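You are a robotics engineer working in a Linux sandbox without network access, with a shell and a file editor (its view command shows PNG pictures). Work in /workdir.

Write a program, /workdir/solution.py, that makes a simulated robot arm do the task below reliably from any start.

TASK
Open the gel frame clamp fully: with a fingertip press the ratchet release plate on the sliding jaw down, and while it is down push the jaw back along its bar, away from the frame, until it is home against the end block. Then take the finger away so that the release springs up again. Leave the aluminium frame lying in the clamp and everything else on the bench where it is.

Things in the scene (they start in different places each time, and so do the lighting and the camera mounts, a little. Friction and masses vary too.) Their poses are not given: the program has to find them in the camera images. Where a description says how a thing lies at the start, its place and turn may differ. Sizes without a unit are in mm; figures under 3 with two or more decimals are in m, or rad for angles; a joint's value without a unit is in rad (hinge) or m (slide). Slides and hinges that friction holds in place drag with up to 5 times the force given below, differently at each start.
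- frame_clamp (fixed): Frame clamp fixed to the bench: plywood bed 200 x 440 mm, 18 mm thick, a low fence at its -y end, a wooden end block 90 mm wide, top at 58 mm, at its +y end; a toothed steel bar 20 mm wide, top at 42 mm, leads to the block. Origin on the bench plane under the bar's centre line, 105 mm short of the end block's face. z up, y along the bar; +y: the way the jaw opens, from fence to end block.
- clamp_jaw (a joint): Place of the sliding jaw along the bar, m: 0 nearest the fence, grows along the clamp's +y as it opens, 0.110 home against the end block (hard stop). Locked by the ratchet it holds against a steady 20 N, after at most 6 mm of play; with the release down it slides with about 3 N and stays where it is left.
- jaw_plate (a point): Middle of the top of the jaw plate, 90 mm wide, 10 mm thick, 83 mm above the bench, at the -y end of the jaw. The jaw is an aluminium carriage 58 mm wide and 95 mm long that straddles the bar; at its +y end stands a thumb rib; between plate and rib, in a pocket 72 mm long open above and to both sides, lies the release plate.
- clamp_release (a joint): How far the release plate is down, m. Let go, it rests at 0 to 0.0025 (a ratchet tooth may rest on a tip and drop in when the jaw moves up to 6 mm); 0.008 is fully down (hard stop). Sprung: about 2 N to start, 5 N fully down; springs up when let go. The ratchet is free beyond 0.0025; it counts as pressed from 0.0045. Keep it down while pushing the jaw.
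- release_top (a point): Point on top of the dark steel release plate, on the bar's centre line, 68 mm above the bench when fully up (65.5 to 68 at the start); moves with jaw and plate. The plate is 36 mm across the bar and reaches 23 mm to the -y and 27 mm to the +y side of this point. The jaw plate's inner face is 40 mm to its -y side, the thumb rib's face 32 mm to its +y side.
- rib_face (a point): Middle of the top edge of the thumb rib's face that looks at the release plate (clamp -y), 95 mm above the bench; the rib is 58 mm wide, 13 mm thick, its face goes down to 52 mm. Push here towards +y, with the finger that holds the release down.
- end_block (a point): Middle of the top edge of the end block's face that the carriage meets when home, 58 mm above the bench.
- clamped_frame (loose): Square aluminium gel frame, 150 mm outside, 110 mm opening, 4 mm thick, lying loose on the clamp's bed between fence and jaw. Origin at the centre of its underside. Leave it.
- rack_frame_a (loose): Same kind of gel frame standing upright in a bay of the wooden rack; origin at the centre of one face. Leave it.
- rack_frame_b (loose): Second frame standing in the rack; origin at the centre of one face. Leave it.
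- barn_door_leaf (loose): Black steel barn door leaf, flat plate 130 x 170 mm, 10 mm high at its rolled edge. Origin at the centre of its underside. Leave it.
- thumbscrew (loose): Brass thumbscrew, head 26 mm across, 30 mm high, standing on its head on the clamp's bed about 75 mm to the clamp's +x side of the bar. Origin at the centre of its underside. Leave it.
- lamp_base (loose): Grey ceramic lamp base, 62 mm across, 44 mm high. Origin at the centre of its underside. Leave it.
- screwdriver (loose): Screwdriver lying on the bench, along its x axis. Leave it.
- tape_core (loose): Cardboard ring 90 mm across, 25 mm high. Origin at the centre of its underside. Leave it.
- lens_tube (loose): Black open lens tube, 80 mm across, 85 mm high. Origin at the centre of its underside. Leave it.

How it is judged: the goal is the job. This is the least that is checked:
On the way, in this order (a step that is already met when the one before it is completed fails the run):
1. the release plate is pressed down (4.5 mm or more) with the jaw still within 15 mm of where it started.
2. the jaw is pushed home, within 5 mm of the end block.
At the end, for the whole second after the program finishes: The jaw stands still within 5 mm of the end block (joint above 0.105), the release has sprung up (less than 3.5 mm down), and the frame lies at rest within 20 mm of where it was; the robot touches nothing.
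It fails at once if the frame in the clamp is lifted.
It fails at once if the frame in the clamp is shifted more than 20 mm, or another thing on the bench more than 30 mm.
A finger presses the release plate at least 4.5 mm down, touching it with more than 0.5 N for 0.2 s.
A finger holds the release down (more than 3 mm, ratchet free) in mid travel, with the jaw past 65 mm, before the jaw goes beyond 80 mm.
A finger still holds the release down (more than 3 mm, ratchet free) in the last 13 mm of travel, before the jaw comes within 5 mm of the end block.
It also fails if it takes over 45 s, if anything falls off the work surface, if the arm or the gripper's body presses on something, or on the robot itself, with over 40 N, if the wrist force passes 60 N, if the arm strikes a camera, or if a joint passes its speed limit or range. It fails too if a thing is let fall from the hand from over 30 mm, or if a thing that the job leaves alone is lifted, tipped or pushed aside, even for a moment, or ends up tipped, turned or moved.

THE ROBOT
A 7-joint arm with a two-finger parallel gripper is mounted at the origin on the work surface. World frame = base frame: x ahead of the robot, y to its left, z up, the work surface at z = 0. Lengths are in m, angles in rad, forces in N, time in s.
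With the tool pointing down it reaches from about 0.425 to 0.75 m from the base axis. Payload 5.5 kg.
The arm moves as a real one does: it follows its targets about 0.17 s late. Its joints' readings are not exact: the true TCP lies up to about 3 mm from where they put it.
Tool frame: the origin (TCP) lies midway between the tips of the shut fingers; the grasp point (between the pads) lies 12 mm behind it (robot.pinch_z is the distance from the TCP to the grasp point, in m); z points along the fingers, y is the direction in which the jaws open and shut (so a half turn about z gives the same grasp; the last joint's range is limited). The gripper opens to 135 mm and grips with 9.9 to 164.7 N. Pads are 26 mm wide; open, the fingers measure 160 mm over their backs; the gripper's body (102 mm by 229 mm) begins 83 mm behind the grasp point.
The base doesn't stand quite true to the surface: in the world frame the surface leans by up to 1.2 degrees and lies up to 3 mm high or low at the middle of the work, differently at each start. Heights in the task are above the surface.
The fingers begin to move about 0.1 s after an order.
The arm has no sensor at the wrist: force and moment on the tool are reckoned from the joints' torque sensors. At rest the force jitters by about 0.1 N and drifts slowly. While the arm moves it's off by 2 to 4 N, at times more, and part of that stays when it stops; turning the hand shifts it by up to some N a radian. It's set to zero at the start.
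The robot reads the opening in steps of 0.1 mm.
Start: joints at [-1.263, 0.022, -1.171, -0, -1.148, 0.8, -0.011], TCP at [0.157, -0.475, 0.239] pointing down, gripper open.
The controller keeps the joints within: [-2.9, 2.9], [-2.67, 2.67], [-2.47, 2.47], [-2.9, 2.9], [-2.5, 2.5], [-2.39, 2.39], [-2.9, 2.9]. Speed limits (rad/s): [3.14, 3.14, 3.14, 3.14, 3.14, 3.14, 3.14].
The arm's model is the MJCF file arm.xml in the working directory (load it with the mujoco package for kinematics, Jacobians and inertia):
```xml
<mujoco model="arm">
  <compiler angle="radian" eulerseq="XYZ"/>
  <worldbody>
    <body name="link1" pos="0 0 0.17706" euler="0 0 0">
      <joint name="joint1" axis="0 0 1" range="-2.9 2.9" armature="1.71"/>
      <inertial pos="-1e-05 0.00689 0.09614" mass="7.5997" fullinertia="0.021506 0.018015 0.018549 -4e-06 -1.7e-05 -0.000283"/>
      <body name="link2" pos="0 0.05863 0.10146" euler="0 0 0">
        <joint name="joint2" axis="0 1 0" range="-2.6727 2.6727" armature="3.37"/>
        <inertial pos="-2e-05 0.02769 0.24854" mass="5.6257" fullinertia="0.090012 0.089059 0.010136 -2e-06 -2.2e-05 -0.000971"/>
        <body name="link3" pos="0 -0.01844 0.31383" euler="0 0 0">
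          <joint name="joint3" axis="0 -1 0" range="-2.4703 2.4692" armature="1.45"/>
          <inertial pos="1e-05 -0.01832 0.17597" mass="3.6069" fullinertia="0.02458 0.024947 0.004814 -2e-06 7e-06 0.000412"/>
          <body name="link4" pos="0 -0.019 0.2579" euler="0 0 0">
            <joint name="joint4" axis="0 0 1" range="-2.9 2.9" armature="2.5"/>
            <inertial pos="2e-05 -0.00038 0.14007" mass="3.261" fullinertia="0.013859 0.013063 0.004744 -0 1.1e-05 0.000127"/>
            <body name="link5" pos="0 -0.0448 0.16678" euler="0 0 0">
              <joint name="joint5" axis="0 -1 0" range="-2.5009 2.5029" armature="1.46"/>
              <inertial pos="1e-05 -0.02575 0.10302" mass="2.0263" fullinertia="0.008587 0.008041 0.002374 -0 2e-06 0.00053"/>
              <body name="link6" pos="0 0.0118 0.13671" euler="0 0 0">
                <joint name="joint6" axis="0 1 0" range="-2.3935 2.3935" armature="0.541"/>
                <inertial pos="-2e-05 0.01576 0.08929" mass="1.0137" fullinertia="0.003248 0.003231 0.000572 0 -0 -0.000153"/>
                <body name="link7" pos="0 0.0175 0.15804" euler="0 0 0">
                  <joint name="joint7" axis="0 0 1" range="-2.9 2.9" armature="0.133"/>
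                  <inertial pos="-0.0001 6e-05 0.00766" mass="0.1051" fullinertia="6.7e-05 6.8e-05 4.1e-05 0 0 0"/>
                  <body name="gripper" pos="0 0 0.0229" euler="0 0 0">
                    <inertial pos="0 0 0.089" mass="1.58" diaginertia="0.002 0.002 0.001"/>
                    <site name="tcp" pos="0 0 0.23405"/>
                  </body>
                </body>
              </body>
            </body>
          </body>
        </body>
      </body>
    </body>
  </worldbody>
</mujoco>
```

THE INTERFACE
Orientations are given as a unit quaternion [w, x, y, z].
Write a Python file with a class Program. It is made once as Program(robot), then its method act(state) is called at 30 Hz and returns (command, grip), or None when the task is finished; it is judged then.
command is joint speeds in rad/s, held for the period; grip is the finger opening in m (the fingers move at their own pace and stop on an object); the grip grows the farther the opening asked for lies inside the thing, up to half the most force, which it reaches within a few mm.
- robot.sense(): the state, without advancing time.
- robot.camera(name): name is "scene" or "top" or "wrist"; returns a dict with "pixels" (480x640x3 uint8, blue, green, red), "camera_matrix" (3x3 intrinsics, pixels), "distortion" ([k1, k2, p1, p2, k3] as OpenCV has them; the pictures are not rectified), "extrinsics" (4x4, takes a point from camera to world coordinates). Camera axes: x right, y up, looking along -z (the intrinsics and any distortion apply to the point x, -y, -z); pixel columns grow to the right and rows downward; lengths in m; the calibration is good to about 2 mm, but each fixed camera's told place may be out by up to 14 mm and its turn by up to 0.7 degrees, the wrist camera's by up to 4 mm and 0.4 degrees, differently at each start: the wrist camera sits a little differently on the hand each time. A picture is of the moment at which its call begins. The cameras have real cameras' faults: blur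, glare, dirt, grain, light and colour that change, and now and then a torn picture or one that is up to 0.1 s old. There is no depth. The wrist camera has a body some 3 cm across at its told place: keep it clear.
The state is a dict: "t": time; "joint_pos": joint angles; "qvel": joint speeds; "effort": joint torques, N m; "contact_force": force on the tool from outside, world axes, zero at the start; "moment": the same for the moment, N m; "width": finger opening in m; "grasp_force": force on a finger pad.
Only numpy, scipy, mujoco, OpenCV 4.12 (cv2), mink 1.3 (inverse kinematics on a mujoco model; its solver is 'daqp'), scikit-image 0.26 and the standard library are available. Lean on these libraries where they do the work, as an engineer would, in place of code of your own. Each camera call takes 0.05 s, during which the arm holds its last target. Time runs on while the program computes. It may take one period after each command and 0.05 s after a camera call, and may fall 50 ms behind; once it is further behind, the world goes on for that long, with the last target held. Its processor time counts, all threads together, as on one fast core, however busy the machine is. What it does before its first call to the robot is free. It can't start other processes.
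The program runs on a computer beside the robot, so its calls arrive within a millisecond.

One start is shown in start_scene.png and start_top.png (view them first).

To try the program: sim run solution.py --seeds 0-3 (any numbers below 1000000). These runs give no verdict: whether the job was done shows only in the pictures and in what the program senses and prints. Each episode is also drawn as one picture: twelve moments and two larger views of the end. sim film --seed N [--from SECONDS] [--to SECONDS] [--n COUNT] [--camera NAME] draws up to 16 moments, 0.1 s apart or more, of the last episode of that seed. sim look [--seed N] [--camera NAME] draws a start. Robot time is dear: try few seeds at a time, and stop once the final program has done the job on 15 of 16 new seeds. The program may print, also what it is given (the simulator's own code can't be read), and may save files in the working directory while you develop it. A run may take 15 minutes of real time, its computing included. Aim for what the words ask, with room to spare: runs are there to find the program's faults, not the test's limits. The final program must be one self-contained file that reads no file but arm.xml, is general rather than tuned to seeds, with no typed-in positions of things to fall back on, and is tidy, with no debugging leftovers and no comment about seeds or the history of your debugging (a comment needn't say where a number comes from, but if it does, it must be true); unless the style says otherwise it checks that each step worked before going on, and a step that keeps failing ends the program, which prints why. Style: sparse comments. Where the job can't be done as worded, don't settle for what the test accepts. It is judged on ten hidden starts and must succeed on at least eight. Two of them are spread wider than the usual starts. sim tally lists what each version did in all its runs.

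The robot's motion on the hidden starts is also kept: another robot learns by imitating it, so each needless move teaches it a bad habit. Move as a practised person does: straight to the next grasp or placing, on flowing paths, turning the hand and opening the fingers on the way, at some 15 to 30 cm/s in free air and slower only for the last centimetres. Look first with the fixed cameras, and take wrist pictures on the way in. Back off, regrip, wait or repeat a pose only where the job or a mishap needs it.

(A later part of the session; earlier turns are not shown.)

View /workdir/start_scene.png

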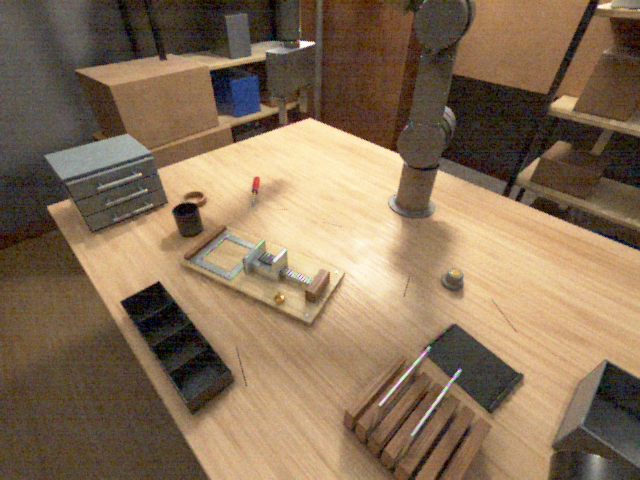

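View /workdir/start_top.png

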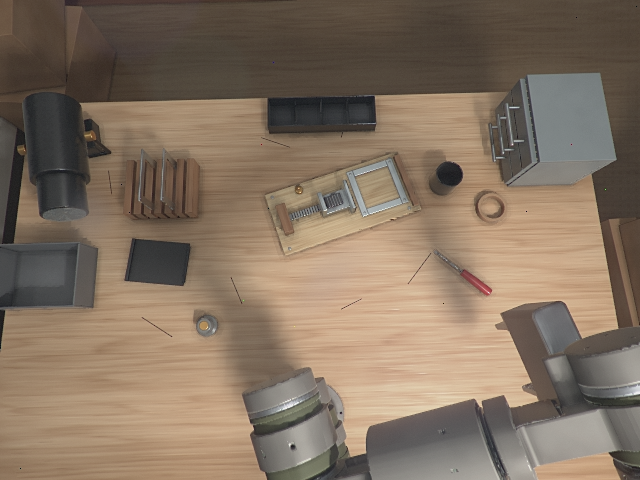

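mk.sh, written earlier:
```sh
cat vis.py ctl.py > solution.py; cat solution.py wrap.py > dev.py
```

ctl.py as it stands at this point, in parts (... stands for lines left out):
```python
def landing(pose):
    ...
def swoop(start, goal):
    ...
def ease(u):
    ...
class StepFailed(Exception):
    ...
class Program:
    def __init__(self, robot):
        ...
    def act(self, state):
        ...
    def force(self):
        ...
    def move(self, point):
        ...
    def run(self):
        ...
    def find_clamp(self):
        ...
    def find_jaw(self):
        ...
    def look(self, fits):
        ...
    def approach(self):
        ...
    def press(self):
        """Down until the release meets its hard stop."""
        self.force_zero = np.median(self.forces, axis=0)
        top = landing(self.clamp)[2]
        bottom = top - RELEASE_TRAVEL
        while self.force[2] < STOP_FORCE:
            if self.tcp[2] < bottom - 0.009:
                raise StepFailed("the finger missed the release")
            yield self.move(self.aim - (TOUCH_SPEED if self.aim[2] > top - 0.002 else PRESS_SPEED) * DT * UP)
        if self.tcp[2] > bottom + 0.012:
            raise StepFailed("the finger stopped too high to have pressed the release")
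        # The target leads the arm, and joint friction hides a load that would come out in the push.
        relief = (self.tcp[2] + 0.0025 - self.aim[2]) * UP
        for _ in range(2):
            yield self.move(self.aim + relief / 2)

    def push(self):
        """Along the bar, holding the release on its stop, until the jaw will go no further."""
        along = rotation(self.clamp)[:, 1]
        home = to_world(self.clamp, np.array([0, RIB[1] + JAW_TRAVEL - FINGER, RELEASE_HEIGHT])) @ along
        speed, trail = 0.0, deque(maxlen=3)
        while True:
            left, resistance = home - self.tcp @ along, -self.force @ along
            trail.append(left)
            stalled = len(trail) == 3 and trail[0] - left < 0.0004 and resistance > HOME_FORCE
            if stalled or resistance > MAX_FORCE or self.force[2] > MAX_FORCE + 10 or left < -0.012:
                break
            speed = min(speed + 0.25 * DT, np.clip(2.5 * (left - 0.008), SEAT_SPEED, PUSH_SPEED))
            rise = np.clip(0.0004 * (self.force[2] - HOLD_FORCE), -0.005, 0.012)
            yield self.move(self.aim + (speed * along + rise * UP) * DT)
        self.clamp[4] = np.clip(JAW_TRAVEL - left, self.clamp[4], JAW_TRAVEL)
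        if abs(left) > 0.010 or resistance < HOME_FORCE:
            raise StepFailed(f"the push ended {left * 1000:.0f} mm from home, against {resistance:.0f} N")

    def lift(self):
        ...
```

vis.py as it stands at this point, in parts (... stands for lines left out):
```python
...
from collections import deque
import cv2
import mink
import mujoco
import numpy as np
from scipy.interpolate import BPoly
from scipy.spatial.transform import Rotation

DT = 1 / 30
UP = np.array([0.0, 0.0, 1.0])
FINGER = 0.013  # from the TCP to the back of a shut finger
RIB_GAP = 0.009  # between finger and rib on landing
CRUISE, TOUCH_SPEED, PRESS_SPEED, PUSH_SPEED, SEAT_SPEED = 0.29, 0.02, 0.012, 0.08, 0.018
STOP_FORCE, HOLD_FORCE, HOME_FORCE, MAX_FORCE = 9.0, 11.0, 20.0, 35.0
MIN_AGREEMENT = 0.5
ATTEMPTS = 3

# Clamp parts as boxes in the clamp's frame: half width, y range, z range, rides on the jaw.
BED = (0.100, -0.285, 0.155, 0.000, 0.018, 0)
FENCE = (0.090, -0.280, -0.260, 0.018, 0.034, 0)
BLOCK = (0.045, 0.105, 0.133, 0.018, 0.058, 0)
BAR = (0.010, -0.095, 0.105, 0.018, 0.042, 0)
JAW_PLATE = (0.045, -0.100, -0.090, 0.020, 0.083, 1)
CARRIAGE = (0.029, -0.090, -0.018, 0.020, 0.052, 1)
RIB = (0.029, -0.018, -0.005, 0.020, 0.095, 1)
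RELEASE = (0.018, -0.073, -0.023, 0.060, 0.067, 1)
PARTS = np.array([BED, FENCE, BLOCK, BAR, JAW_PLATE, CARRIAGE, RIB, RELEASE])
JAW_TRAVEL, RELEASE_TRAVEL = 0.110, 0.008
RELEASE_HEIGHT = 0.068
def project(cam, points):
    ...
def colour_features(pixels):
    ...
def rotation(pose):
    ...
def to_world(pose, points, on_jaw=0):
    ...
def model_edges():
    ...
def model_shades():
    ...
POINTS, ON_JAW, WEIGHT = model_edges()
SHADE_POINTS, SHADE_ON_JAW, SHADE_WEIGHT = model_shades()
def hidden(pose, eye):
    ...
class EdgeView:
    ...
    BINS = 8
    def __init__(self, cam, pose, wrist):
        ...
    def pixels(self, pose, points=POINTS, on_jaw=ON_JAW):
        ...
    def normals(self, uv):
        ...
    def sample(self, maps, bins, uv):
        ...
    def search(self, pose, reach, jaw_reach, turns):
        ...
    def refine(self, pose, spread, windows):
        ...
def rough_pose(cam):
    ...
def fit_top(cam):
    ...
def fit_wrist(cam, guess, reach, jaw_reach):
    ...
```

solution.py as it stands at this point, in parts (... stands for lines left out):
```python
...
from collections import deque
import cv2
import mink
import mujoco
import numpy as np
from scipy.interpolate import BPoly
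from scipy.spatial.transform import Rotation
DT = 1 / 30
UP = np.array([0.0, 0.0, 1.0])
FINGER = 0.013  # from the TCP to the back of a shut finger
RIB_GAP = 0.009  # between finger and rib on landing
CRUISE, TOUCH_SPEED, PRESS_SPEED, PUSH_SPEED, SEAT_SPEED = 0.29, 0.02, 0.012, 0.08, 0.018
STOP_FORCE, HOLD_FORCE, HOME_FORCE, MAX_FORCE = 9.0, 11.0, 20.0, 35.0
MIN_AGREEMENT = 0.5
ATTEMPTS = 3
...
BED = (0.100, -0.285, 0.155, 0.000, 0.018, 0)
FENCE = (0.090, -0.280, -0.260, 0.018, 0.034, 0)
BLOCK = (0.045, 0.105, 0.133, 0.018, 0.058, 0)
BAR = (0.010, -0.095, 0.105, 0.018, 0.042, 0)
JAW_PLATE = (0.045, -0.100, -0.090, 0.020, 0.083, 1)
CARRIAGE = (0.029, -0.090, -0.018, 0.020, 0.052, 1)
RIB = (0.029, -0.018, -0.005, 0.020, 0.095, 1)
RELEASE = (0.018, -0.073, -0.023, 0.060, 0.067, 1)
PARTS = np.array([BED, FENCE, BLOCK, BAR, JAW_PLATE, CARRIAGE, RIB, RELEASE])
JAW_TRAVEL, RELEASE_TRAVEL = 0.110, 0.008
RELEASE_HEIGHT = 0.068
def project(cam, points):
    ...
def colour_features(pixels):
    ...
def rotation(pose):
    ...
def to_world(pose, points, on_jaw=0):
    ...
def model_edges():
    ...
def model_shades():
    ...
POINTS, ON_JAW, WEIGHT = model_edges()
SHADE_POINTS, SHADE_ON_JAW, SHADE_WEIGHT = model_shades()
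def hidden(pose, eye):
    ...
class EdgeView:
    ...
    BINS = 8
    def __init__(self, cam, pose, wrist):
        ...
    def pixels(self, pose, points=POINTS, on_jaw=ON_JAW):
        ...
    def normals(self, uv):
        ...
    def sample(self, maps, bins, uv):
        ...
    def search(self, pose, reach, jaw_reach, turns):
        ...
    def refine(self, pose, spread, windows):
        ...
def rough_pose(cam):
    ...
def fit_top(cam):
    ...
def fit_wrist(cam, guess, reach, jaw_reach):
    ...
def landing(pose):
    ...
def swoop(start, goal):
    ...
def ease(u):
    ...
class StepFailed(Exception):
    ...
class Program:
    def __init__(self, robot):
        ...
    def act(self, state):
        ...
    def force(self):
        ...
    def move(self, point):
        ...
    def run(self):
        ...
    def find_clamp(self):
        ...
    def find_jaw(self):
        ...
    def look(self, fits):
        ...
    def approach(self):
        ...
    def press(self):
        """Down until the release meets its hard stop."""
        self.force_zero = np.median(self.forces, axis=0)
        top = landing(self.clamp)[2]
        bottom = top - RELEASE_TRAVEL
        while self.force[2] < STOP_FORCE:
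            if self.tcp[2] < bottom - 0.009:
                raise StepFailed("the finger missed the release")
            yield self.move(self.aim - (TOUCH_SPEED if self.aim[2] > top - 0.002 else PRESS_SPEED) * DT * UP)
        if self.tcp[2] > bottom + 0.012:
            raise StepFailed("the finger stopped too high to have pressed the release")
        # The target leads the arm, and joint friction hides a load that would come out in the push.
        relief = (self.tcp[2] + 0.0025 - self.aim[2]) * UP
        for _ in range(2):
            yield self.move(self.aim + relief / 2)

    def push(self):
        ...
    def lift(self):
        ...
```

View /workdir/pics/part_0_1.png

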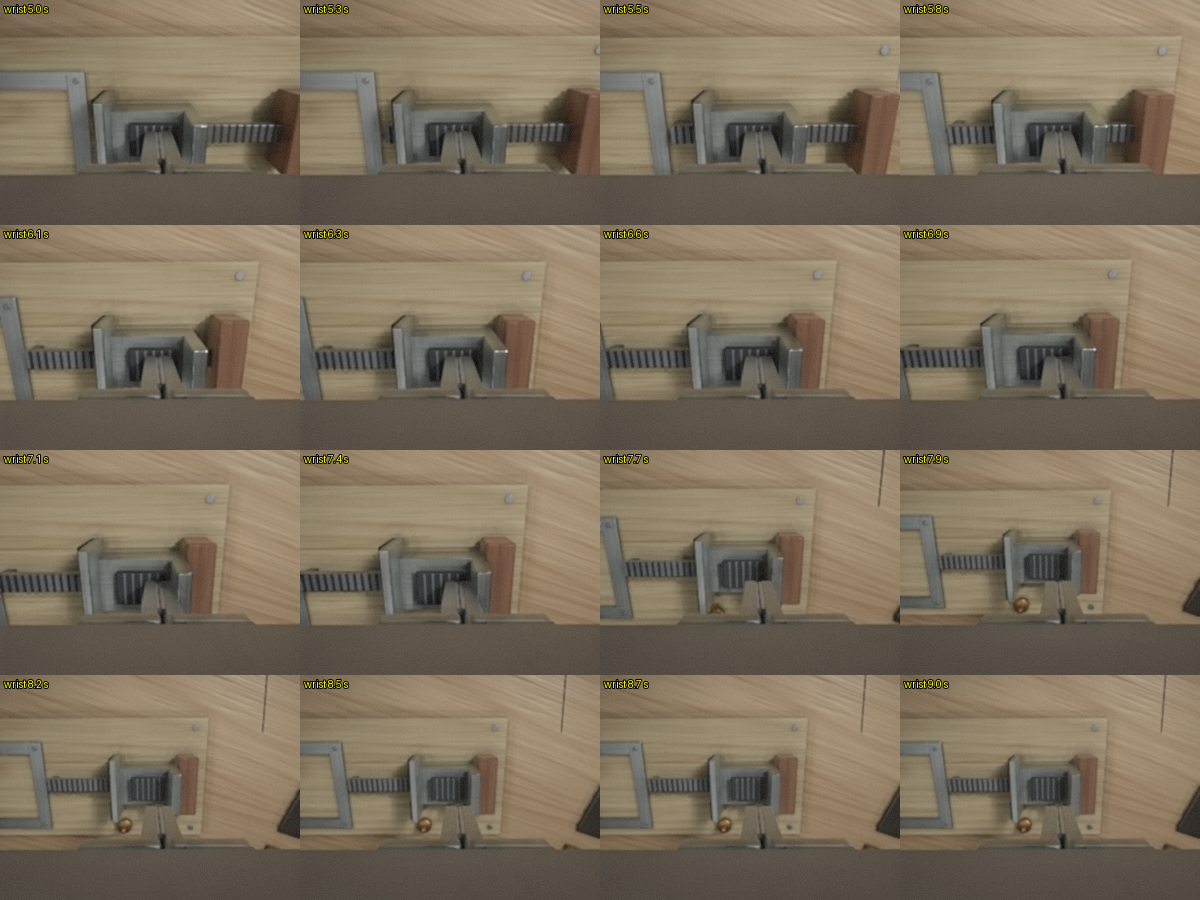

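```bash
cd /workdir; python - <<'E'
s=open('ctl.py').read()
s=s.replace("if self.tcp[2] < bottom - 0.009:","if self.aim[2] < bottom - 0.012:")
s=s.replace("""            if stalled or resistance > MAX_FORCE or self.force[2] > MAX_FORCE + 10 or left < -0.012:
""","""            overloaded = resistance > MAX_PUSH or self.force[2] > MAX_PRESS
            if stalled or overloaded or self.aim @ along > home + 0.025:
""")
s=s.replace("""        if abs(left) > 0.010 or resistance < HOME_FORCE:
""","""        # Friction can carry the jaw home ahead of the finger, by as much as the gap at the rib.
        if not -0.010 < left < RIB_GAP + 0.007 or resistance < HOME_FORCE:
""")
open('ctl.py','w').write(s)
s=open('vis.py').read()
s=s.replace("HOME_FORCE, MAX_FORCE = 9.0, 11.0, 20.0, 35.0","HOME_FORCE, MAX_PUSH, MAX_PRESS = 9.0, 11.0, 20.0, 33.0, 40.0")
open('vis.py','w').write(s)
E
sh mk.sh
cat > summ.py <<'E'
import sys,pickle,numpy as np
from vis import *
for f in sys.argv[1:]:
    D=pickle.load(open(f,'rb'));p=D['clamp'];R=rotation(p);L=D['log']
    P=np.array([(l['tcp']-p[:3])@R for l in L])*1e3;F=np.array([l['contact_force']@R for l in L]);ph=np.array([l['phase'] for l in L]);t=np.array([l['t'] for l in L])
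    i=np.flatnonzero(ph=='press');j=np.flatnonzero(ph=='push');F=F-np.median(F[i[0]-7:i[0]+1],0)
    k=i[np.argmax(np.convolve(F[i,2],np.ones(3)/3,'same')>1.8)]
    print(f,'r %.2f yaw %3.0f touch %.1f stop %.1f | push z %.1f..%.1f x %.1f..%.1f Fz %.0f..%.0f Fy med %.0f | end y %.1f | t %.1f %.1f %.1f'%(np.hypot(*p[:2]),np.degrees(p[3]),P[k,2],P[j[0],2],P[j,2].min(),P[j,2].max(),P[j,0].min(),P[j,0].max(),F[j,2].min(),F[j,2].max(),-np.median(F[j,1]),P[j[-1],1],t[i[0]],t[j[0]],t[-1]))
E
for s in 102 114 138 115; do sim run dev.py --seeds $s | grep -v -e drawn -e '^1 run'; done; python summ.py d/r_00[4-7]*
cp dev.py inj.py; cat >> inj.py <<'E'
_Q = Program
class Program(_Q):
    n = 0
    def press(s):
        s.n += 1
        if s.n == 1:
            s.force_zero = np.median(s.forces, axis=0)
            global HOLD_FORCE
            HOLD_FORCE = 0.
            return
        HOLD_FORCE = 11.
        yield from super().press()
E
sim run inj.py --seeds 5
```

```text
seed 102: ran (8.57 s, 0.33 s of it while the program computed)
  peaks (forces smoothed over 0.04 s; joint_speed as a share of its limit): {'wrist_N': 27.82, 'joint_speed': 0.21}
  printed:
    w land [454.2 -65.8  62.2] yaw -39.8 jaw 33.5 agree 0.89
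    w land [454.9 -66.4  61. ] yaw -39.9 jaw 33.5 agree 0.93
    w land [455.  -66.7  61.2] yaw -40.0 jaw 33.6 agree 0.95
    w land [455.3 -67.   61.5] yaw -40.0 jaw 33.1 agree 0.85
    w land [504.6  -9.7  60.2] yaw -40.1 jaw 108.4 agree 0.81
    d/r_004_4601.pkl
seed 114: ran (9.39 s, 0.36 s of it while the program computed)
  peaks (forces smoothed over 0.04 s; joint_speed as a share of its limit): {'wrist_N': 25.23, 'joint_speed': 0.19}
  printed:
    w land [655.7  79.9  66.3] yaw -0.3 jaw 32.0 agree 0.91
    w land [656.1  81.1  62.6] yaw -0.3 jaw 30.7 agree 0.89
    w land [656.5  81.4  63.2] yaw -0.2 jaw 31.0 agree 0.88
    w land [656.4  81.3  63.7] yaw -0.1 jaw 30.8 agree 0.90
    w land [657.4 160.4  63. ] yaw -0.2 jaw 109.5 agree 0.68
    d/r_005_6572.pkl
seed 138: ran (9.72 s, 0.32 s of it while the program computed)
  peaks (forces smoothed over 0.04 s; joint_speed as a share of its limit): {'wrist_N': 28.55, 'joint_speed': 0.21}
  printed:
    w land [508.7 150.1  65.6] yaw 44.7 jaw 44.4 agree 0.76
    w land [508.8 151.9  62.7] yaw 44.6 jaw 44.0 agree 0.80
    w land [509.1 151.7  63.1] yaw 44.7 jaw 43.2 agree 0.92
    w land [509.6 151.9  62.4] yaw 44.8 jaw 42.5 agree 0.93
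    w land [462.8 199.5  63.4] yaw 44.4 jaw 109.1 agree 0.85
    d/r_006_5109.pkl
seed 115: ran (9.72 s, 0.32 s of it while the program computed)
  peaks (forces smoothed over 0.04 s; joint_speed as a share of its limit): {'wrist_N': 29.74, 'joint_speed': 0.2}
  printed:
    w land [546.7  -6.7  65.4] yaw 22.6 jaw 1.9 agree 0.94
    w land [547.4  -6.   66. ] yaw 22.9 jaw 1.9 agree 0.89
    w land [547.9  -5.3  65. ] yaw 22.8 jaw 1.7 agree 0.87
    w land [548.1  -4.9  64.7] yaw 22.9 jaw 1.8 agree 0.84
    w land [505.8  97.   62.1] yaw 22.6 jaw 109.4 agree 0.85
    d/r_007_5323.pkl
d/r_004_4601.pkl r 0.46 yaw -40 touch 72.8 stop 65.9 | push z 65.9..66.7 x -2.0..-0.6 Fz 9..23 Fy med 9 | end y 77.8 | t 3.5 4.3 7.2
d/r_005_6572.pkl r 0.66 yaw  -0 touch 70.0 stop 63.8 | push z 63.3..63.9 x -0.3..0.8 Fz 7..16 Fy med 12 | end y 78.8 | t 4.2 5.1 8.0
d/r_006_5109.pkl r 0.53 yaw  44 touch 66.2 stop 60.8 | push z 60.8..61.0 x 0.2..2.3 Fz 3..21 Fy med 12 | end y 84.0 | t 4.2 5.2 8.4
d/r_007_5323.pkl r 0.53 yaw  23 touch 69.4 stop 63.8 | push z 63.7..64.2 x -0.3..2.2 Fz 8..24 Fy med 9 | end y 79.0 | t 3.8 4.8 8.4
seed 5: ran (11.6 s, 0.38 s of it while the program computed)
  peaks (forces smoothed over 0.04 s; joint_speed as a share of its limit): {'wrist_N': 58.82, 'joint_speed': 0.2}
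  printed:
    w land [531.2 -20.4  65.7] yaw -10.8 jaw 0.6 agree 0.82
    w land [531.6 -19.8  65. ] yaw -10.8 jaw 1.3 agree 0.89
    w land [531.7 -19.8  65.7] yaw -10.8 jaw 1.7 agree 0.84
    w land [531.6 -19.4  65.5] yaw -10.8 jaw 1.7 agree 0.80
    w land [532.3 -18.2  64. ] yaw -10.9 jaw 2.5 agree 0.87
    Attempt failed: the push ended 107 mm from home, against 41 N.
    w land [532.6 -18.2  63. ] yaw -10.8 jaw 2.0 agree 0.88
    w land [532.7 -18.2  62.7] yaw -10.8 jaw 2.0 agree 0.88
    w land [532.6 -18.3  62.5] yaw -10.8 jaw 1.8 agree 0.91
    w land [532.7 -18.1  62.4] yaw -10.8 jaw 2.0 agree 0.81
    w land [552.3  84.9  64.7] yaw -10.7 jaw 108.2 agree 0.85
    d/r_008_5399.pkl
seed 5 drawn, picture: /workdir/pics/film_17_5.png
1 run
```

```bash
cd /workdir; sed -i 's/20.0, 33.0, 40.0/20.0, 27.0, 40.0/' vis.py; sed -i 's/bottom + 0.012/bottom + 0.015/' ctl.py; sh mk.sh; sed -n 1,215p solution.py; sim run solution.py --seeds 2000-2007
```

```text
"""Opens the gel frame clamp: press the ratchet release, slide the jaw home, lift off."""
from collections import deque

import cv2
import mink
import mujoco
import numpy as np
from scipy.interpolate import BPoly
from scipy.spatial.transform import Rotation

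DT = 1 / 30
UP = np.array([0.0, 0.0, 1.0])
FINGER = 0.013  # from the TCP to the back of a shut finger
RIB_GAP = 0.009  # between finger and rib on landing
CRUISE, TOUCH_SPEED, PRESS_SPEED, PUSH_SPEED, SEAT_SPEED = 0.29, 0.02, 0.012, 0.08, 0.018
STOP_FORCE, HOLD_FORCE, HOME_FORCE, MAX_PUSH, MAX_PRESS = 9.0, 11.0, 20.0, 27.0, 40.0
MIN_AGREEMENT = 0.5
ATTEMPTS = 3

# Clamp parts as boxes in the clamp's frame: half width, y range, z range, rides on the jaw.
BED = (0.100, -0.285, 0.155, 0.000, 0.018, 0)
FENCE = (0.090, -0.280, -0.260, 0.018, 0.034, 0)
BLOCK = (0.045, 0.105, 0.133, 0.018, 0.058, 0)
BAR = (0.010, -0.095, 0.105, 0.018, 0.042, 0)
JAW_PLATE = (0.045, -0.100, -0.090, 0.020, 0.083, 1)
CARRIAGE = (0.029, -0.090, -0.018, 0.020, 0.052, 1)
RIB = (0.029, -0.018, -0.005, 0.020, 0.095, 1)
RELEASE = (0.018, -0.073, -0.023, 0.060, 0.067, 1)
PARTS = np.array([BED, FENCE, BLOCK, BAR, JAW_PLATE, CARRIAGE, RIB, RELEASE])
JAW_TRAVEL, RELEASE_TRAVEL = 0.110, 0.008
RELEASE_HEIGHT = 0.068


def project(cam, points):
    pose, k = cam["extrinsics"], cam["camera_matrix"]
    local = (points - pose[:3, 3]) @ pose[:3, :3]
    xy = local[..., :2] / local[..., 2:] * [-1, 1]
    r2 = (xy * xy).sum(-1, keepdims=True)
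    k1, k2 = cam["distortion"][:2]
    return xy * (1 + r2 * (k1 + k2 * r2)) * [k[0, 0], k[1, 1]] + k[:2, 2]


def colour_features(pixels):
    """Log brightness, redness and blueness, so that differences ignore the light's level and tint."""
    mix = np.array([[1, 1, 1], [0, -10, 10], [7, -3.5, -3.5]], np.float32)
    return cv2.transform(cv2.log(pixels.astype(np.float32) + 8), mix)


# A clamp pose is [x, y, z, yaw, jaw, lean about x, lean about y].
def rotation(pose):
    return Rotation.from_euler("ZXY", pose[[3, 5, 6]]).as_matrix()


def to_world(pose, points, on_jaw=0):
    return (points + np.multiply.outer(on_jaw, [0, pose[4], 0])) @ rotation(pose).T + pose[:3]


def model_edges():
    """Short pieces of the parts' top edges: sample points, jaw flag, weight."""
    pieces = []
    for part, sides, ends, weight in ((BED, 1, 1, 0.5), (BLOCK, 1, 1, 1), (BAR, 1, 0, 0.5), (JAW_PLATE, 1, 1, 1),
                                      (CARRIAGE, 1, 0, 0.5), (RIB, 1, 1, 1), (RELEASE, 1, 1, 2)):
        w, y0, y1, _, z, on_jaw = part
        lines = [((x, y0, z), (x, y1, z)) for x in (-w, w)] * sides
        lines += [((-w, y, z), (w, y, z)) for y in (y0, y1)] * ends
        for a, b in np.array(lines):
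            n = int(np.ceil(np.linalg.norm(b - a) / (0.04 if part is BED else 0.02)))
            for u in ((np.arange(4 * n) + 0.5) / (4 * n)).reshape(n, 4):
                pieces.append((a + np.outer(u, b - a), on_jaw, weight))
    return [np.array(column) for column in zip(*pieces)]


def model_shades():
    """Points that look paler and bluer (+) or darker and browner (-) than their surroundings."""
    shades, inset = [], 0.004
    for part, sign in ((JAW_PLATE, 0.5), (RIB, 0.5), (RELEASE, -0.5), (BLOCK, -0.15)):
        w, y0, y1, _, z, on_jaw = part
        for y, side in ((y0 + inset, 1), (y1 - inset, 1), (y0 - inset, -1), (y1 + inset, -1)):
            shades += [((x, y, z), on_jaw, sign * side) for x in np.linspace(-0.85 * w, 0.85 * w, 8)]
    return [np.array(column) for column in zip(*shades)]


POINTS, ON_JAW, WEIGHT = model_edges()
SHADE_POINTS, SHADE_ON_JAW, SHADE_WEIGHT = model_shades()


def hidden(pose, eye):
    """Which edge pieces lie behind a part of the clamp."""
    shift = np.array([0, pose[4], 0])
    p = POINTS.mean(1) + np.outer(ON_JAW, shift) + [0, 0, 0.0005]
    ray = (eye - pose[:3]) @ rotation(pose) - p
    w, y0, y1, z0, z1, on_jaw = PARTS.T
    corners = np.array([np.c_[-w, y0, z0], np.c_[w, y1, z1]]) + np.outer(on_jaw, shift)
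    t = (corners[:, :, None] - p) / np.where(ray == 0, 1e-9, ray)
    return (t.max(0).min(-1) > np.maximum(t.min(0).max(-1), 0)).any(0)


class EdgeView:
    """One picture's oriented edge strengths, for fitting the clamp's model."""
    BINS = 8

    def __init__(self, cam, pose, wrist):
        self.cam = cam
        image = cam["pixels"]
        if wrist:
            self.scale, self.corner = 0.5, np.array([0.5, 0.5])
            image = cv2.resize(image[:330], None, fx=0.5, fy=0.5, interpolation=cv2.INTER_AREA)
        else:
            centre = project(cam, to_world(pose, np.array([0, -0.06, 0.02])))
            self.scale, self.corner = 1.0, np.clip(centre - 110, 0, [420, 260]).astype(int)
            image = image[self.corner[1]:, self.corner[0]:][:220, :220]
        features = cv2.GaussianBlur(colour_features(image), (0, 0), 0.7 if wrist else 0.5)
        gx, gy = (cv2.Sobel(features, -1, i, 1 - i) for i in (1, 0))
        xx, xy, yy = (cv2.transform(g, np.ones((1, 3))) for g in (gx * gx, gx * gy, gy * gy))
        total = np.sqrt(xx + yy)
        norm = total + 4 * np.median(total[::3, ::3]) + 1e-3
        self.maps = []
        for angle in np.arange(self.BINS) * np.pi / self.BINS:
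            c, s = float(np.cos(angle)), float(np.sin(angle))
            across = c * c * xx + 2 * c * s * xy + s * s * yy
            self.maps.append(np.maximum(2 * across - xx - yy, 0) / ((total + 1e-3) * norm))
        self.maps = np.array(self.maps)
        self.valid = np.zeros(total.shape, bool)
        self.valid[1:-1, 1:-1] = True
        if wrist:  # the hand's own part of the picture
            self.valid[155:] = False
            for row in range(121, 155):
                self.valid[row, 147 - (row - 121) // 4:189 + (row - 121) // 3] = False
        self.maps[:, ~self.valid] = 0.5 * self.maps.mean()
        shade = 0.7 * features[..., 0] + features[..., 2]
        shade -= cv2.GaussianBlur(shade, (0, 0), 9 if wrist else 4)
        self.shade = np.tanh(shade / (5 * np.median(np.abs(shade[::3, ::3])) + 1e-3)) * self.valid

    def pixels(self, pose, points=POINTS, on_jaw=ON_JAW):
        return (project(self.cam, to_world(pose, points, on_jaw[:, None])) - self.corner) * self.scale

    def normals(self, uv):
        tangent = uv[:, -1] - uv[:, 0]
        normal = tangent[:, ::-1] * [1, -1] / np.linalg.norm(tangent, axis=1, keepdims=True)
        bins = np.round(np.arctan2(normal[:, 1], normal[:, 0]) / np.pi * self.BINS).astype(int) % self.BINS
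        return normal, bins

    def sample(self, maps, bins, uv):
        h, w = self.valid.shape
        u, v = np.clip(uv[..., 0], 0, w - 1), np.clip(uv[..., 1], 0, h - 1)
        v = v + (bins * h).reshape((-1,) + (1,) * (v.ndim - 1))
        flat = [a.reshape(len(a), -1).astype(np.float32) for a in (u, v)]
        return cv2.remap(maps.reshape(-1, w), *flat, cv2.INTER_LINEAR).reshape(u.shape)

    def search(self, pose, reach, jaw_reach, turns):
        """Best pose on a grid of shifts, turns and jaw places around the given one."""
        step = 0.002
        n, m = round(reach / step), round(jaw_reach / step)
        dx, dy = np.arange(-n, n + 1) * step, np.arange(-n - m, n + m + 1) * step
        grid = np.array(np.meshgrid(dx, dy, indexing="ij"), np.float32).reshape(2, -1).T
        maps = np.array([cv2.GaussianBlur(a, (0, 0), 1.0 if self.scale < 1 else 0.4) for a in (*self.maps, self.shade)])
        seen = WEIGHT * ~hidden(pose, self.cam["extrinsics"][:3, 3])
        weight, on_jaw = np.r_[seen, seen, SHADE_WEIGHT], np.r_[ON_JAW, ON_JAW, SHADE_ON_JAW]
        points = np.vstack([POINTS[:, 0], POINTS[:, 2], SHADE_POINTS])[:, None]
        best = (-np.inf, pose)
        for turn in turns:
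            trial = pose + turn * np.eye(7)[3]
            bins = self.normals(self.pixels(trial))[1]
            bins = np.r_[bins, bins, np.full(len(SHADE_POINTS), self.BINS)]
            slope = np.hstack([self.pixels(trial, points + d, on_jaw) - self.pixels(trial, points - d, on_jaw)
                               for d in 0.01 * np.eye(3)[:2]]) / 0.02
            found = self.sample(maps, bins, np.float32(self.pixels(trial, points, on_jaw)) + grid @ np.float32(slope))
            fixed, jaw = (((weight * (on_jaw == k)) @ found).reshape(len(dx), -1) for k in (0, 1))
            score = fixed[:, m:m + len(dx), None] + np.lib.stride_tricks.sliding_window_view(jaw, 2 * m + 1, 1)
            if score.max() > best[0]:
                i, j, k = np.unravel_index(score.argmax(), score.shape)
                trial[:3] += rotation(trial) @ [dx[i], dx[j], 0]
                trial[4] += (k - m) * step
                best = (score.max(), trial)
        return best[1]

    def refine(self, pose, spread, windows):
        """Pull the model's edges onto the picture's; returns the pose and the share of edges that agree."""
        prior, pose = pose, pose.copy()
        weight = WEIGHT * ~hidden(pose, self.cam["extrinsics"][:3, 3])
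        middle = POINTS.mean(1, keepdims=True)
        for window in windows:
            uv = self.pixels(pose)
            normal, bins = self.normals(uv)
            seen = weight * (self.sample(self.valid.astype(np.float32), 0 * bins, uv).min(1) > 0.99)
            offsets = np.linspace(-2, 2, 33) * window
            profile = self.sample(self.maps, bins, uv[:, :, None] + offsets[:, None] * normal[:, None, None]).mean(1)
            peak = (profile * np.exp(-0.25 * (offsets / window) ** 2)).argmax(1)
            error, strength = offsets[peak], profile[np.arange(len(peak)), peak]
            base = self.pixels(pose, middle)
            jac = np.stack([((self.pixels(pose + d, middle) - base)[:, 0] * normal).sum(1) / 1e-4
                            for d in 1e-4 * np.eye(7)], 1)
            change = np.zeros(7)
            for _ in range(4):
                w = seen * strength / (1 + (2 * (error - jac @ change) / window) ** 2)
                change = np.linalg.solve(jac.T @ (jac * w[:, None]) + np.diag(spread ** -2.0),
                                         jac.T @ (w * error) + (prior - pose) / spread ** 2)
            pose += change
        agrees = (np.abs(error - jac @ change) < 1) & (strength > 0.2)
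        return pose, min((seen * agrees)[ON_JAW == k].sum() / (seen[ON_JAW == k].sum() + 1) for k in (0, 1))


def rough_pose(cam):
    """Match a painted plan of the clamp against the top picture, flattened onto the bench."""
    cell, half, middle = 0.005, 52, np.array([0, -0.06])
    wood, ply, alloy, steel = (-1, 1.5, 0), (0, -0.5, 0), (-0.3, -1.2, 2), (-1, -1.2, 2)
    plan = ((BED, ply), ((0.075, -0.257, -0.107, 0, 0.022, 0), alloy), ((0.055, -0.237, -0.127, 0, 0.022, 0), ply),
            (FENCE, wood), (BAR, steel), ((0.029, -0.075, 0.020, 0, 0.065, 1), steel), (BLOCK, wood))
    xs, ys = np.arange(0.1, 1.05, cell), np.arange(-0.6, 0.6, cell)
    bench = np.stack(np.meshgrid(xs, ys, [BED[4]], indexing="ij"), -1)[:, :, 0]
    flat = cv2.remap(cv2.GaussianBlur(cam["pixels"], (0, 0), 0.7), project(cam, bench).astype(np.float32), None,
                     cv2.INTER_LINEAR, borderMode=cv2.BORDER_REPLICATE)
    features = colour_features(flat)
    features = np.clip(features - cv2.GaussianBlur(features, (0, 0), 5), -1.5, 1.5)
    eye = cam["extrinsics"][:3, 3]
seed 2000: ran (9.56 s, 0.33 s of it while the program computed)
  peaks (forces smoothed over 0.04 s; joint_speed as a share of its limit): {'wrist_N': 25.5, 'joint_speed': 0.19}
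seed 2001: ran (9.59 s, 0.36 s of it while the program computed)
  peaks (forces smoothed over 0.04 s; joint_speed as a share of its limit): {'wrist_N': 29.59, 'joint_speed': 0.19}
seed 2002: ran (9.65 s, 0.32 s of it while the program computed)
  peaks (forces smoothed over 0.04 s; joint_speed as a share of its limit): {'wrist_N': 28.89, 'joint_speed': 0.2}
seed 2003: ran (8.99 s, 0.33 s of it while the program computed)
  peaks (forces smoothed over 0.04 s; joint_speed as a share of its limit): {'wrist_N': 30.08, 'joint_speed': 0.22}
seed 2004: ran (9.22 s, 0.36 s of it while the program computed)
  peaks (forces smoothed over 0.04 s; joint_speed as a share of its limit): {'wrist_N': 31.02, 'joint_speed': 0.21}
seed 2005: ran (8.62 s, 0.33 s of it while the program computed)
  peaks (forces smoothed over 0.04 s; joint_speed as a share of its limit): {'wrist_N': 25.87, 'joint_speed': 0.2}
seed 2006: ran (9.86 s, 0.33 s of it while the program computed)
  peaks (forces smoothed over 0.04 s; joint_speed as a share of its limit): {'wrist_N': 29.0, 'joint_speed': 0.19}
seed 2007: ran (8.61 s, 0.34 s of it while the program computed)
  peaks (forces smoothed over 0.04 s; joint_speed as a share of its limit): {'wrist_N': 28.17, 'joint_speed': 0.21}
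seed 2000 drawn, picture: /workdir/pics/film_25_2000.png
seed 2001 drawn, picture: /workdir/pics/film_25_2001.png
seed 2002 drawn, picture: /workdir/pics/film_25_2002.png
seed 2003 drawn, picture: /workdir/pics/film_25_2003.png
seed 2004 drawn, picture: /workdir/pics/film_25_2004.png
seed 2005 drawn, picture: /workdir/pics/film_25_2005.png
seed 2006 drawn, picture: /workdir/pics/film_25_2006.png
seed 2007 drawn, picture: /workdir/pics/film_25_2007.png
8 run
```

```bash
cd /workdir; sim run solution.py --seeds 2008-2015 | grep -v drawn; python -c "
import cv2,glob,numpy as np
I=[cv2.imread(glob.glob('pics/film_*_%d.png'%s)[0])[675:1025,:600] for s in range(2000,2016)]
I=[cv2.resize(i,None,fx=.8,fy=.8,interpolation=3) for i in I]
cv2.imwrite('m.png',np.vstack([np.hstack(I[i:i+4]) for i in range(0,16,4)]))
I=[cv2.imread(glob.glob('pics/film_*_%d.png'%s)[0]) for s in range(2000,2016)]
I=[cv2.resize(np.hstack([i[:225,:300],i[450:675,900:]]),None,fx=1.05,fy=1.05) for i in I]+[None]*2
I[16]=I[17]=I[0]*0
cv2.imwrite('m2.png',np.vstack([np.hstack(I[i:i+3]) for i in range(0,18,3)]))"; sim tally
```

View /workdir/m.png

View /workdir/m2.png

```text
seed 2008: ran (9.92 s, 0.36 s of it while the program computed)
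  peaks (forces smoothed over 0.04 s; joint_speed as a share of its limit): {'wrist_N': 25.29, 'joint_speed': 0.19}
seed 2009: ran (9.53 s, 0.33 s of it while the program computed)
  peaks (forces smoothed over 0.04 s; joint_speed as a share of its limit): {'wrist_N': 27.75, 'joint_speed': 0.21}
seed 2010: ran (9.0 s, 0.33 s of it while the program computed)
  peaks (forces smoothed over 0.04 s; joint_speed as a share of its limit): {'wrist_N': 27.8, 'joint_speed': 0.19}
seed 2011: ran (8.87 s, 0.38 s of it while the program computed)
  peaks (forces smoothed over 0.04 s; joint_speed as a share of its limit): {'wrist_N': 26.64, 'joint_speed': 0.19}
seed 2012: ran (8.55 s, 0.35 s of it while the program computed)
  peaks (forces smoothed over 0.04 s; joint_speed as a share of its limit): {'wrist_N': 27.44, 'joint_speed': 0.21}
seed 2013: ran (8.64 s, 0.38 s of it while the program computed)
  peaks (forces smoothed over 0.04 s; joint_speed as a share of its limit): {'wrist_N': 28.99, 'joint_speed': 0.21}
seed 2014: ran (9.18 s, 0.35 s of it while the program computed)
  peaks (forces smoothed over 0.04 s; joint_speed as a share of its limit): {'wrist_N': 33.08, 'joint_speed': 0.19}
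seed 2015: ran (9.77 s, 0.37 s of it while the program computed)
  peaks (forces smoothed over 0.04 s; joint_speed as a share of its limit): {'wrist_N': 30.04, 'joint_speed': 0.21}
8 run
version 1, grab.py: 2 runs, on seeds 0-1; peak wrist force 0 N, highest fall 0 mm, largest shift of a thing to be left alone 0 mm
version 2, hover.py: 6 runs, on seeds 0-3,115,138; peak wrist force 2 N, highest fall 0 mm, largest shift of a thing to be left alone 0 mm
version 3, dev.py: 2 runs, on seeds 0-1; peak wrist force 50 N, highest fall 0 mm, largest shift of a thing to be left alone 0 mm
version 4, dev.py: 2 runs, on seeds 1-2; peak wrist force 30 N, highest fall 0 mm, largest shift of a thing to be left alone 0 mm
version 5, dev.py: 4 runs, on seeds 102,114-115,138; peak wrist force 30 N, highest fall 0 mm, largest shift of a thing to be left alone 0 mm
version 6, inj.py: 1 runs, on seeds 5; peak wrist force 59 N, highest fall 0 mm, largest shift of a thing to be left alone 0 mm
version 7, solution.py as it stands: 16 runs, on seeds 2000-2015; peak wrist force 33 N, highest fall 0 mm, largest shift of a thing to be left alone 0 mm
```

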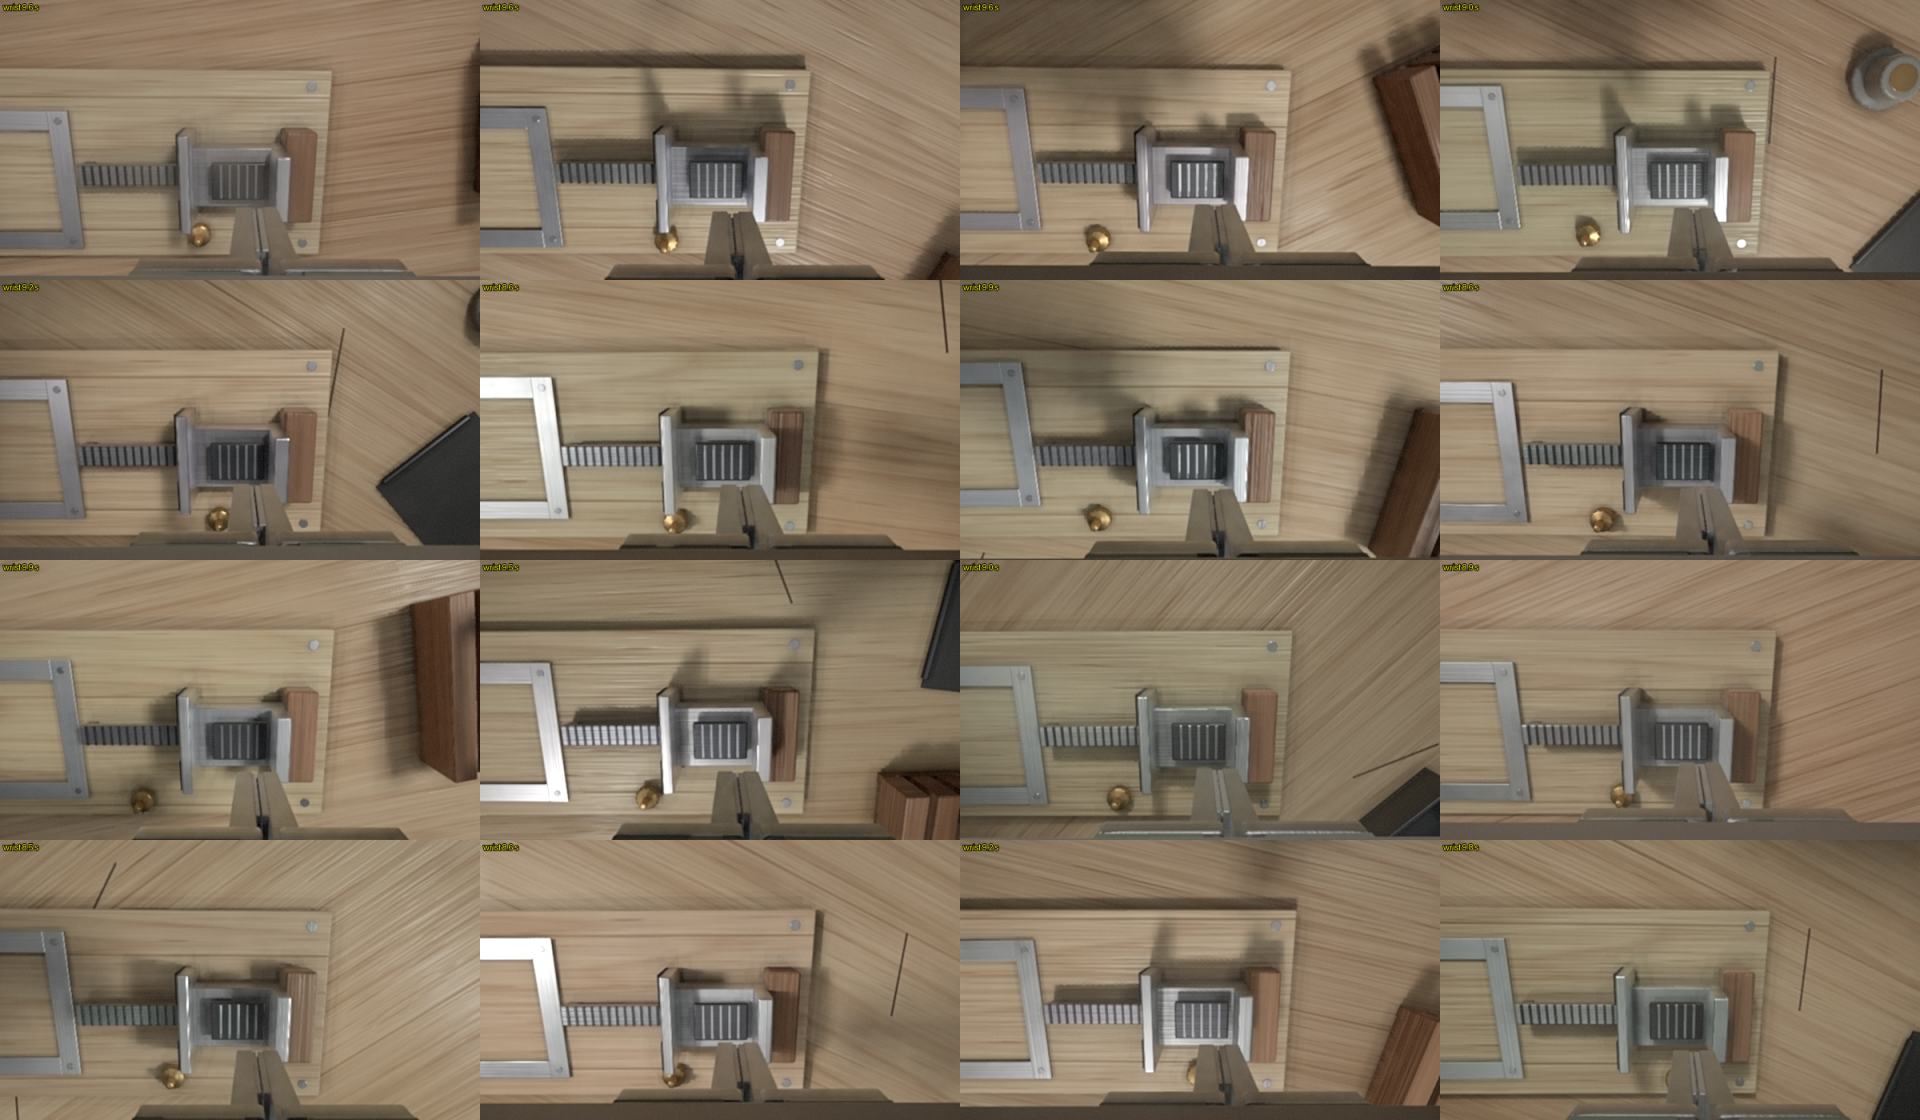

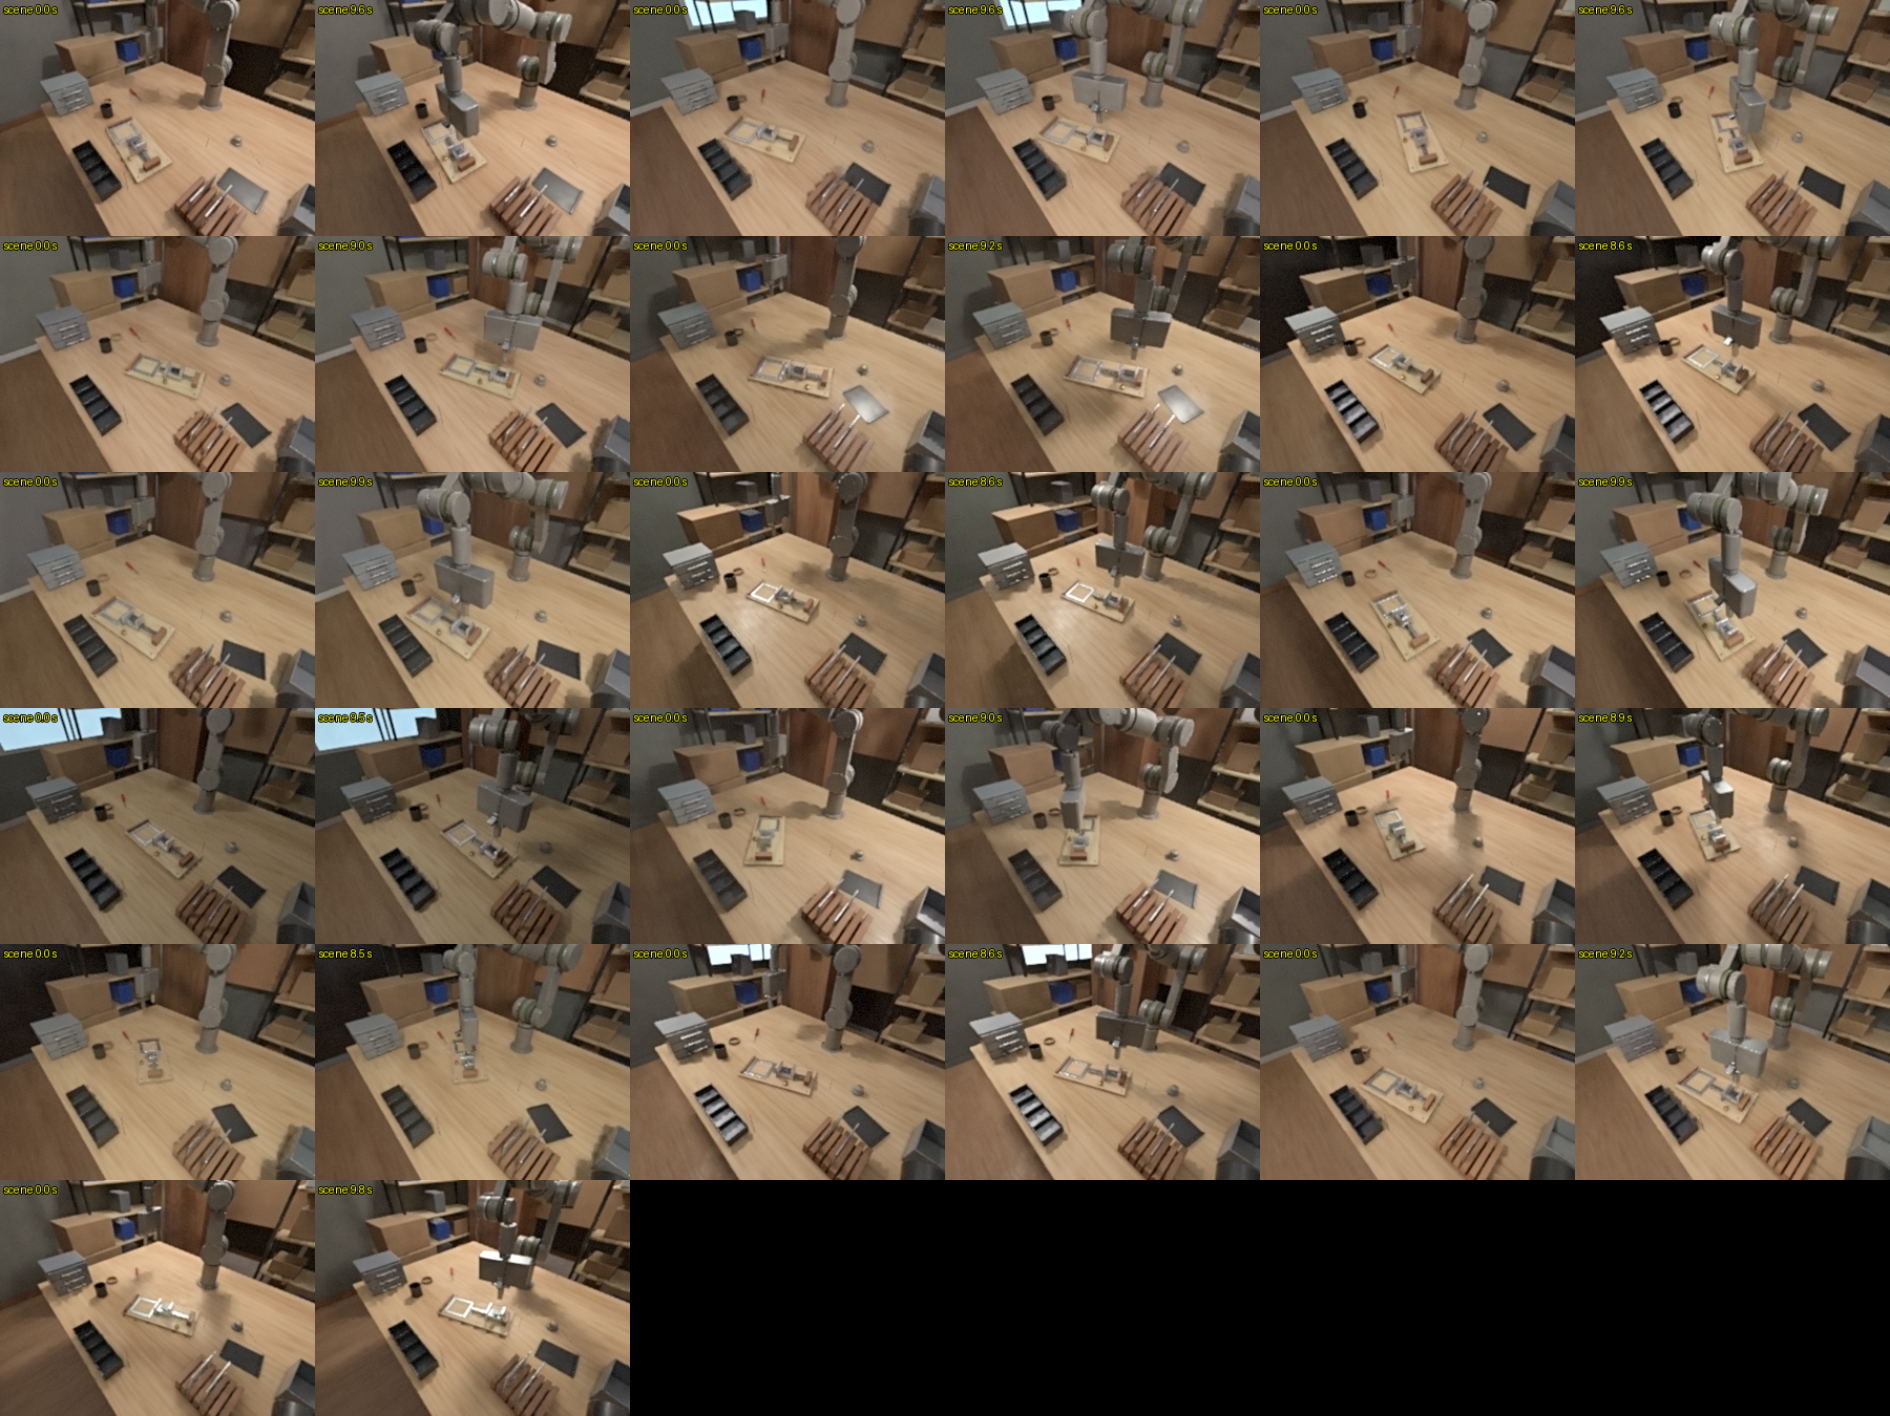

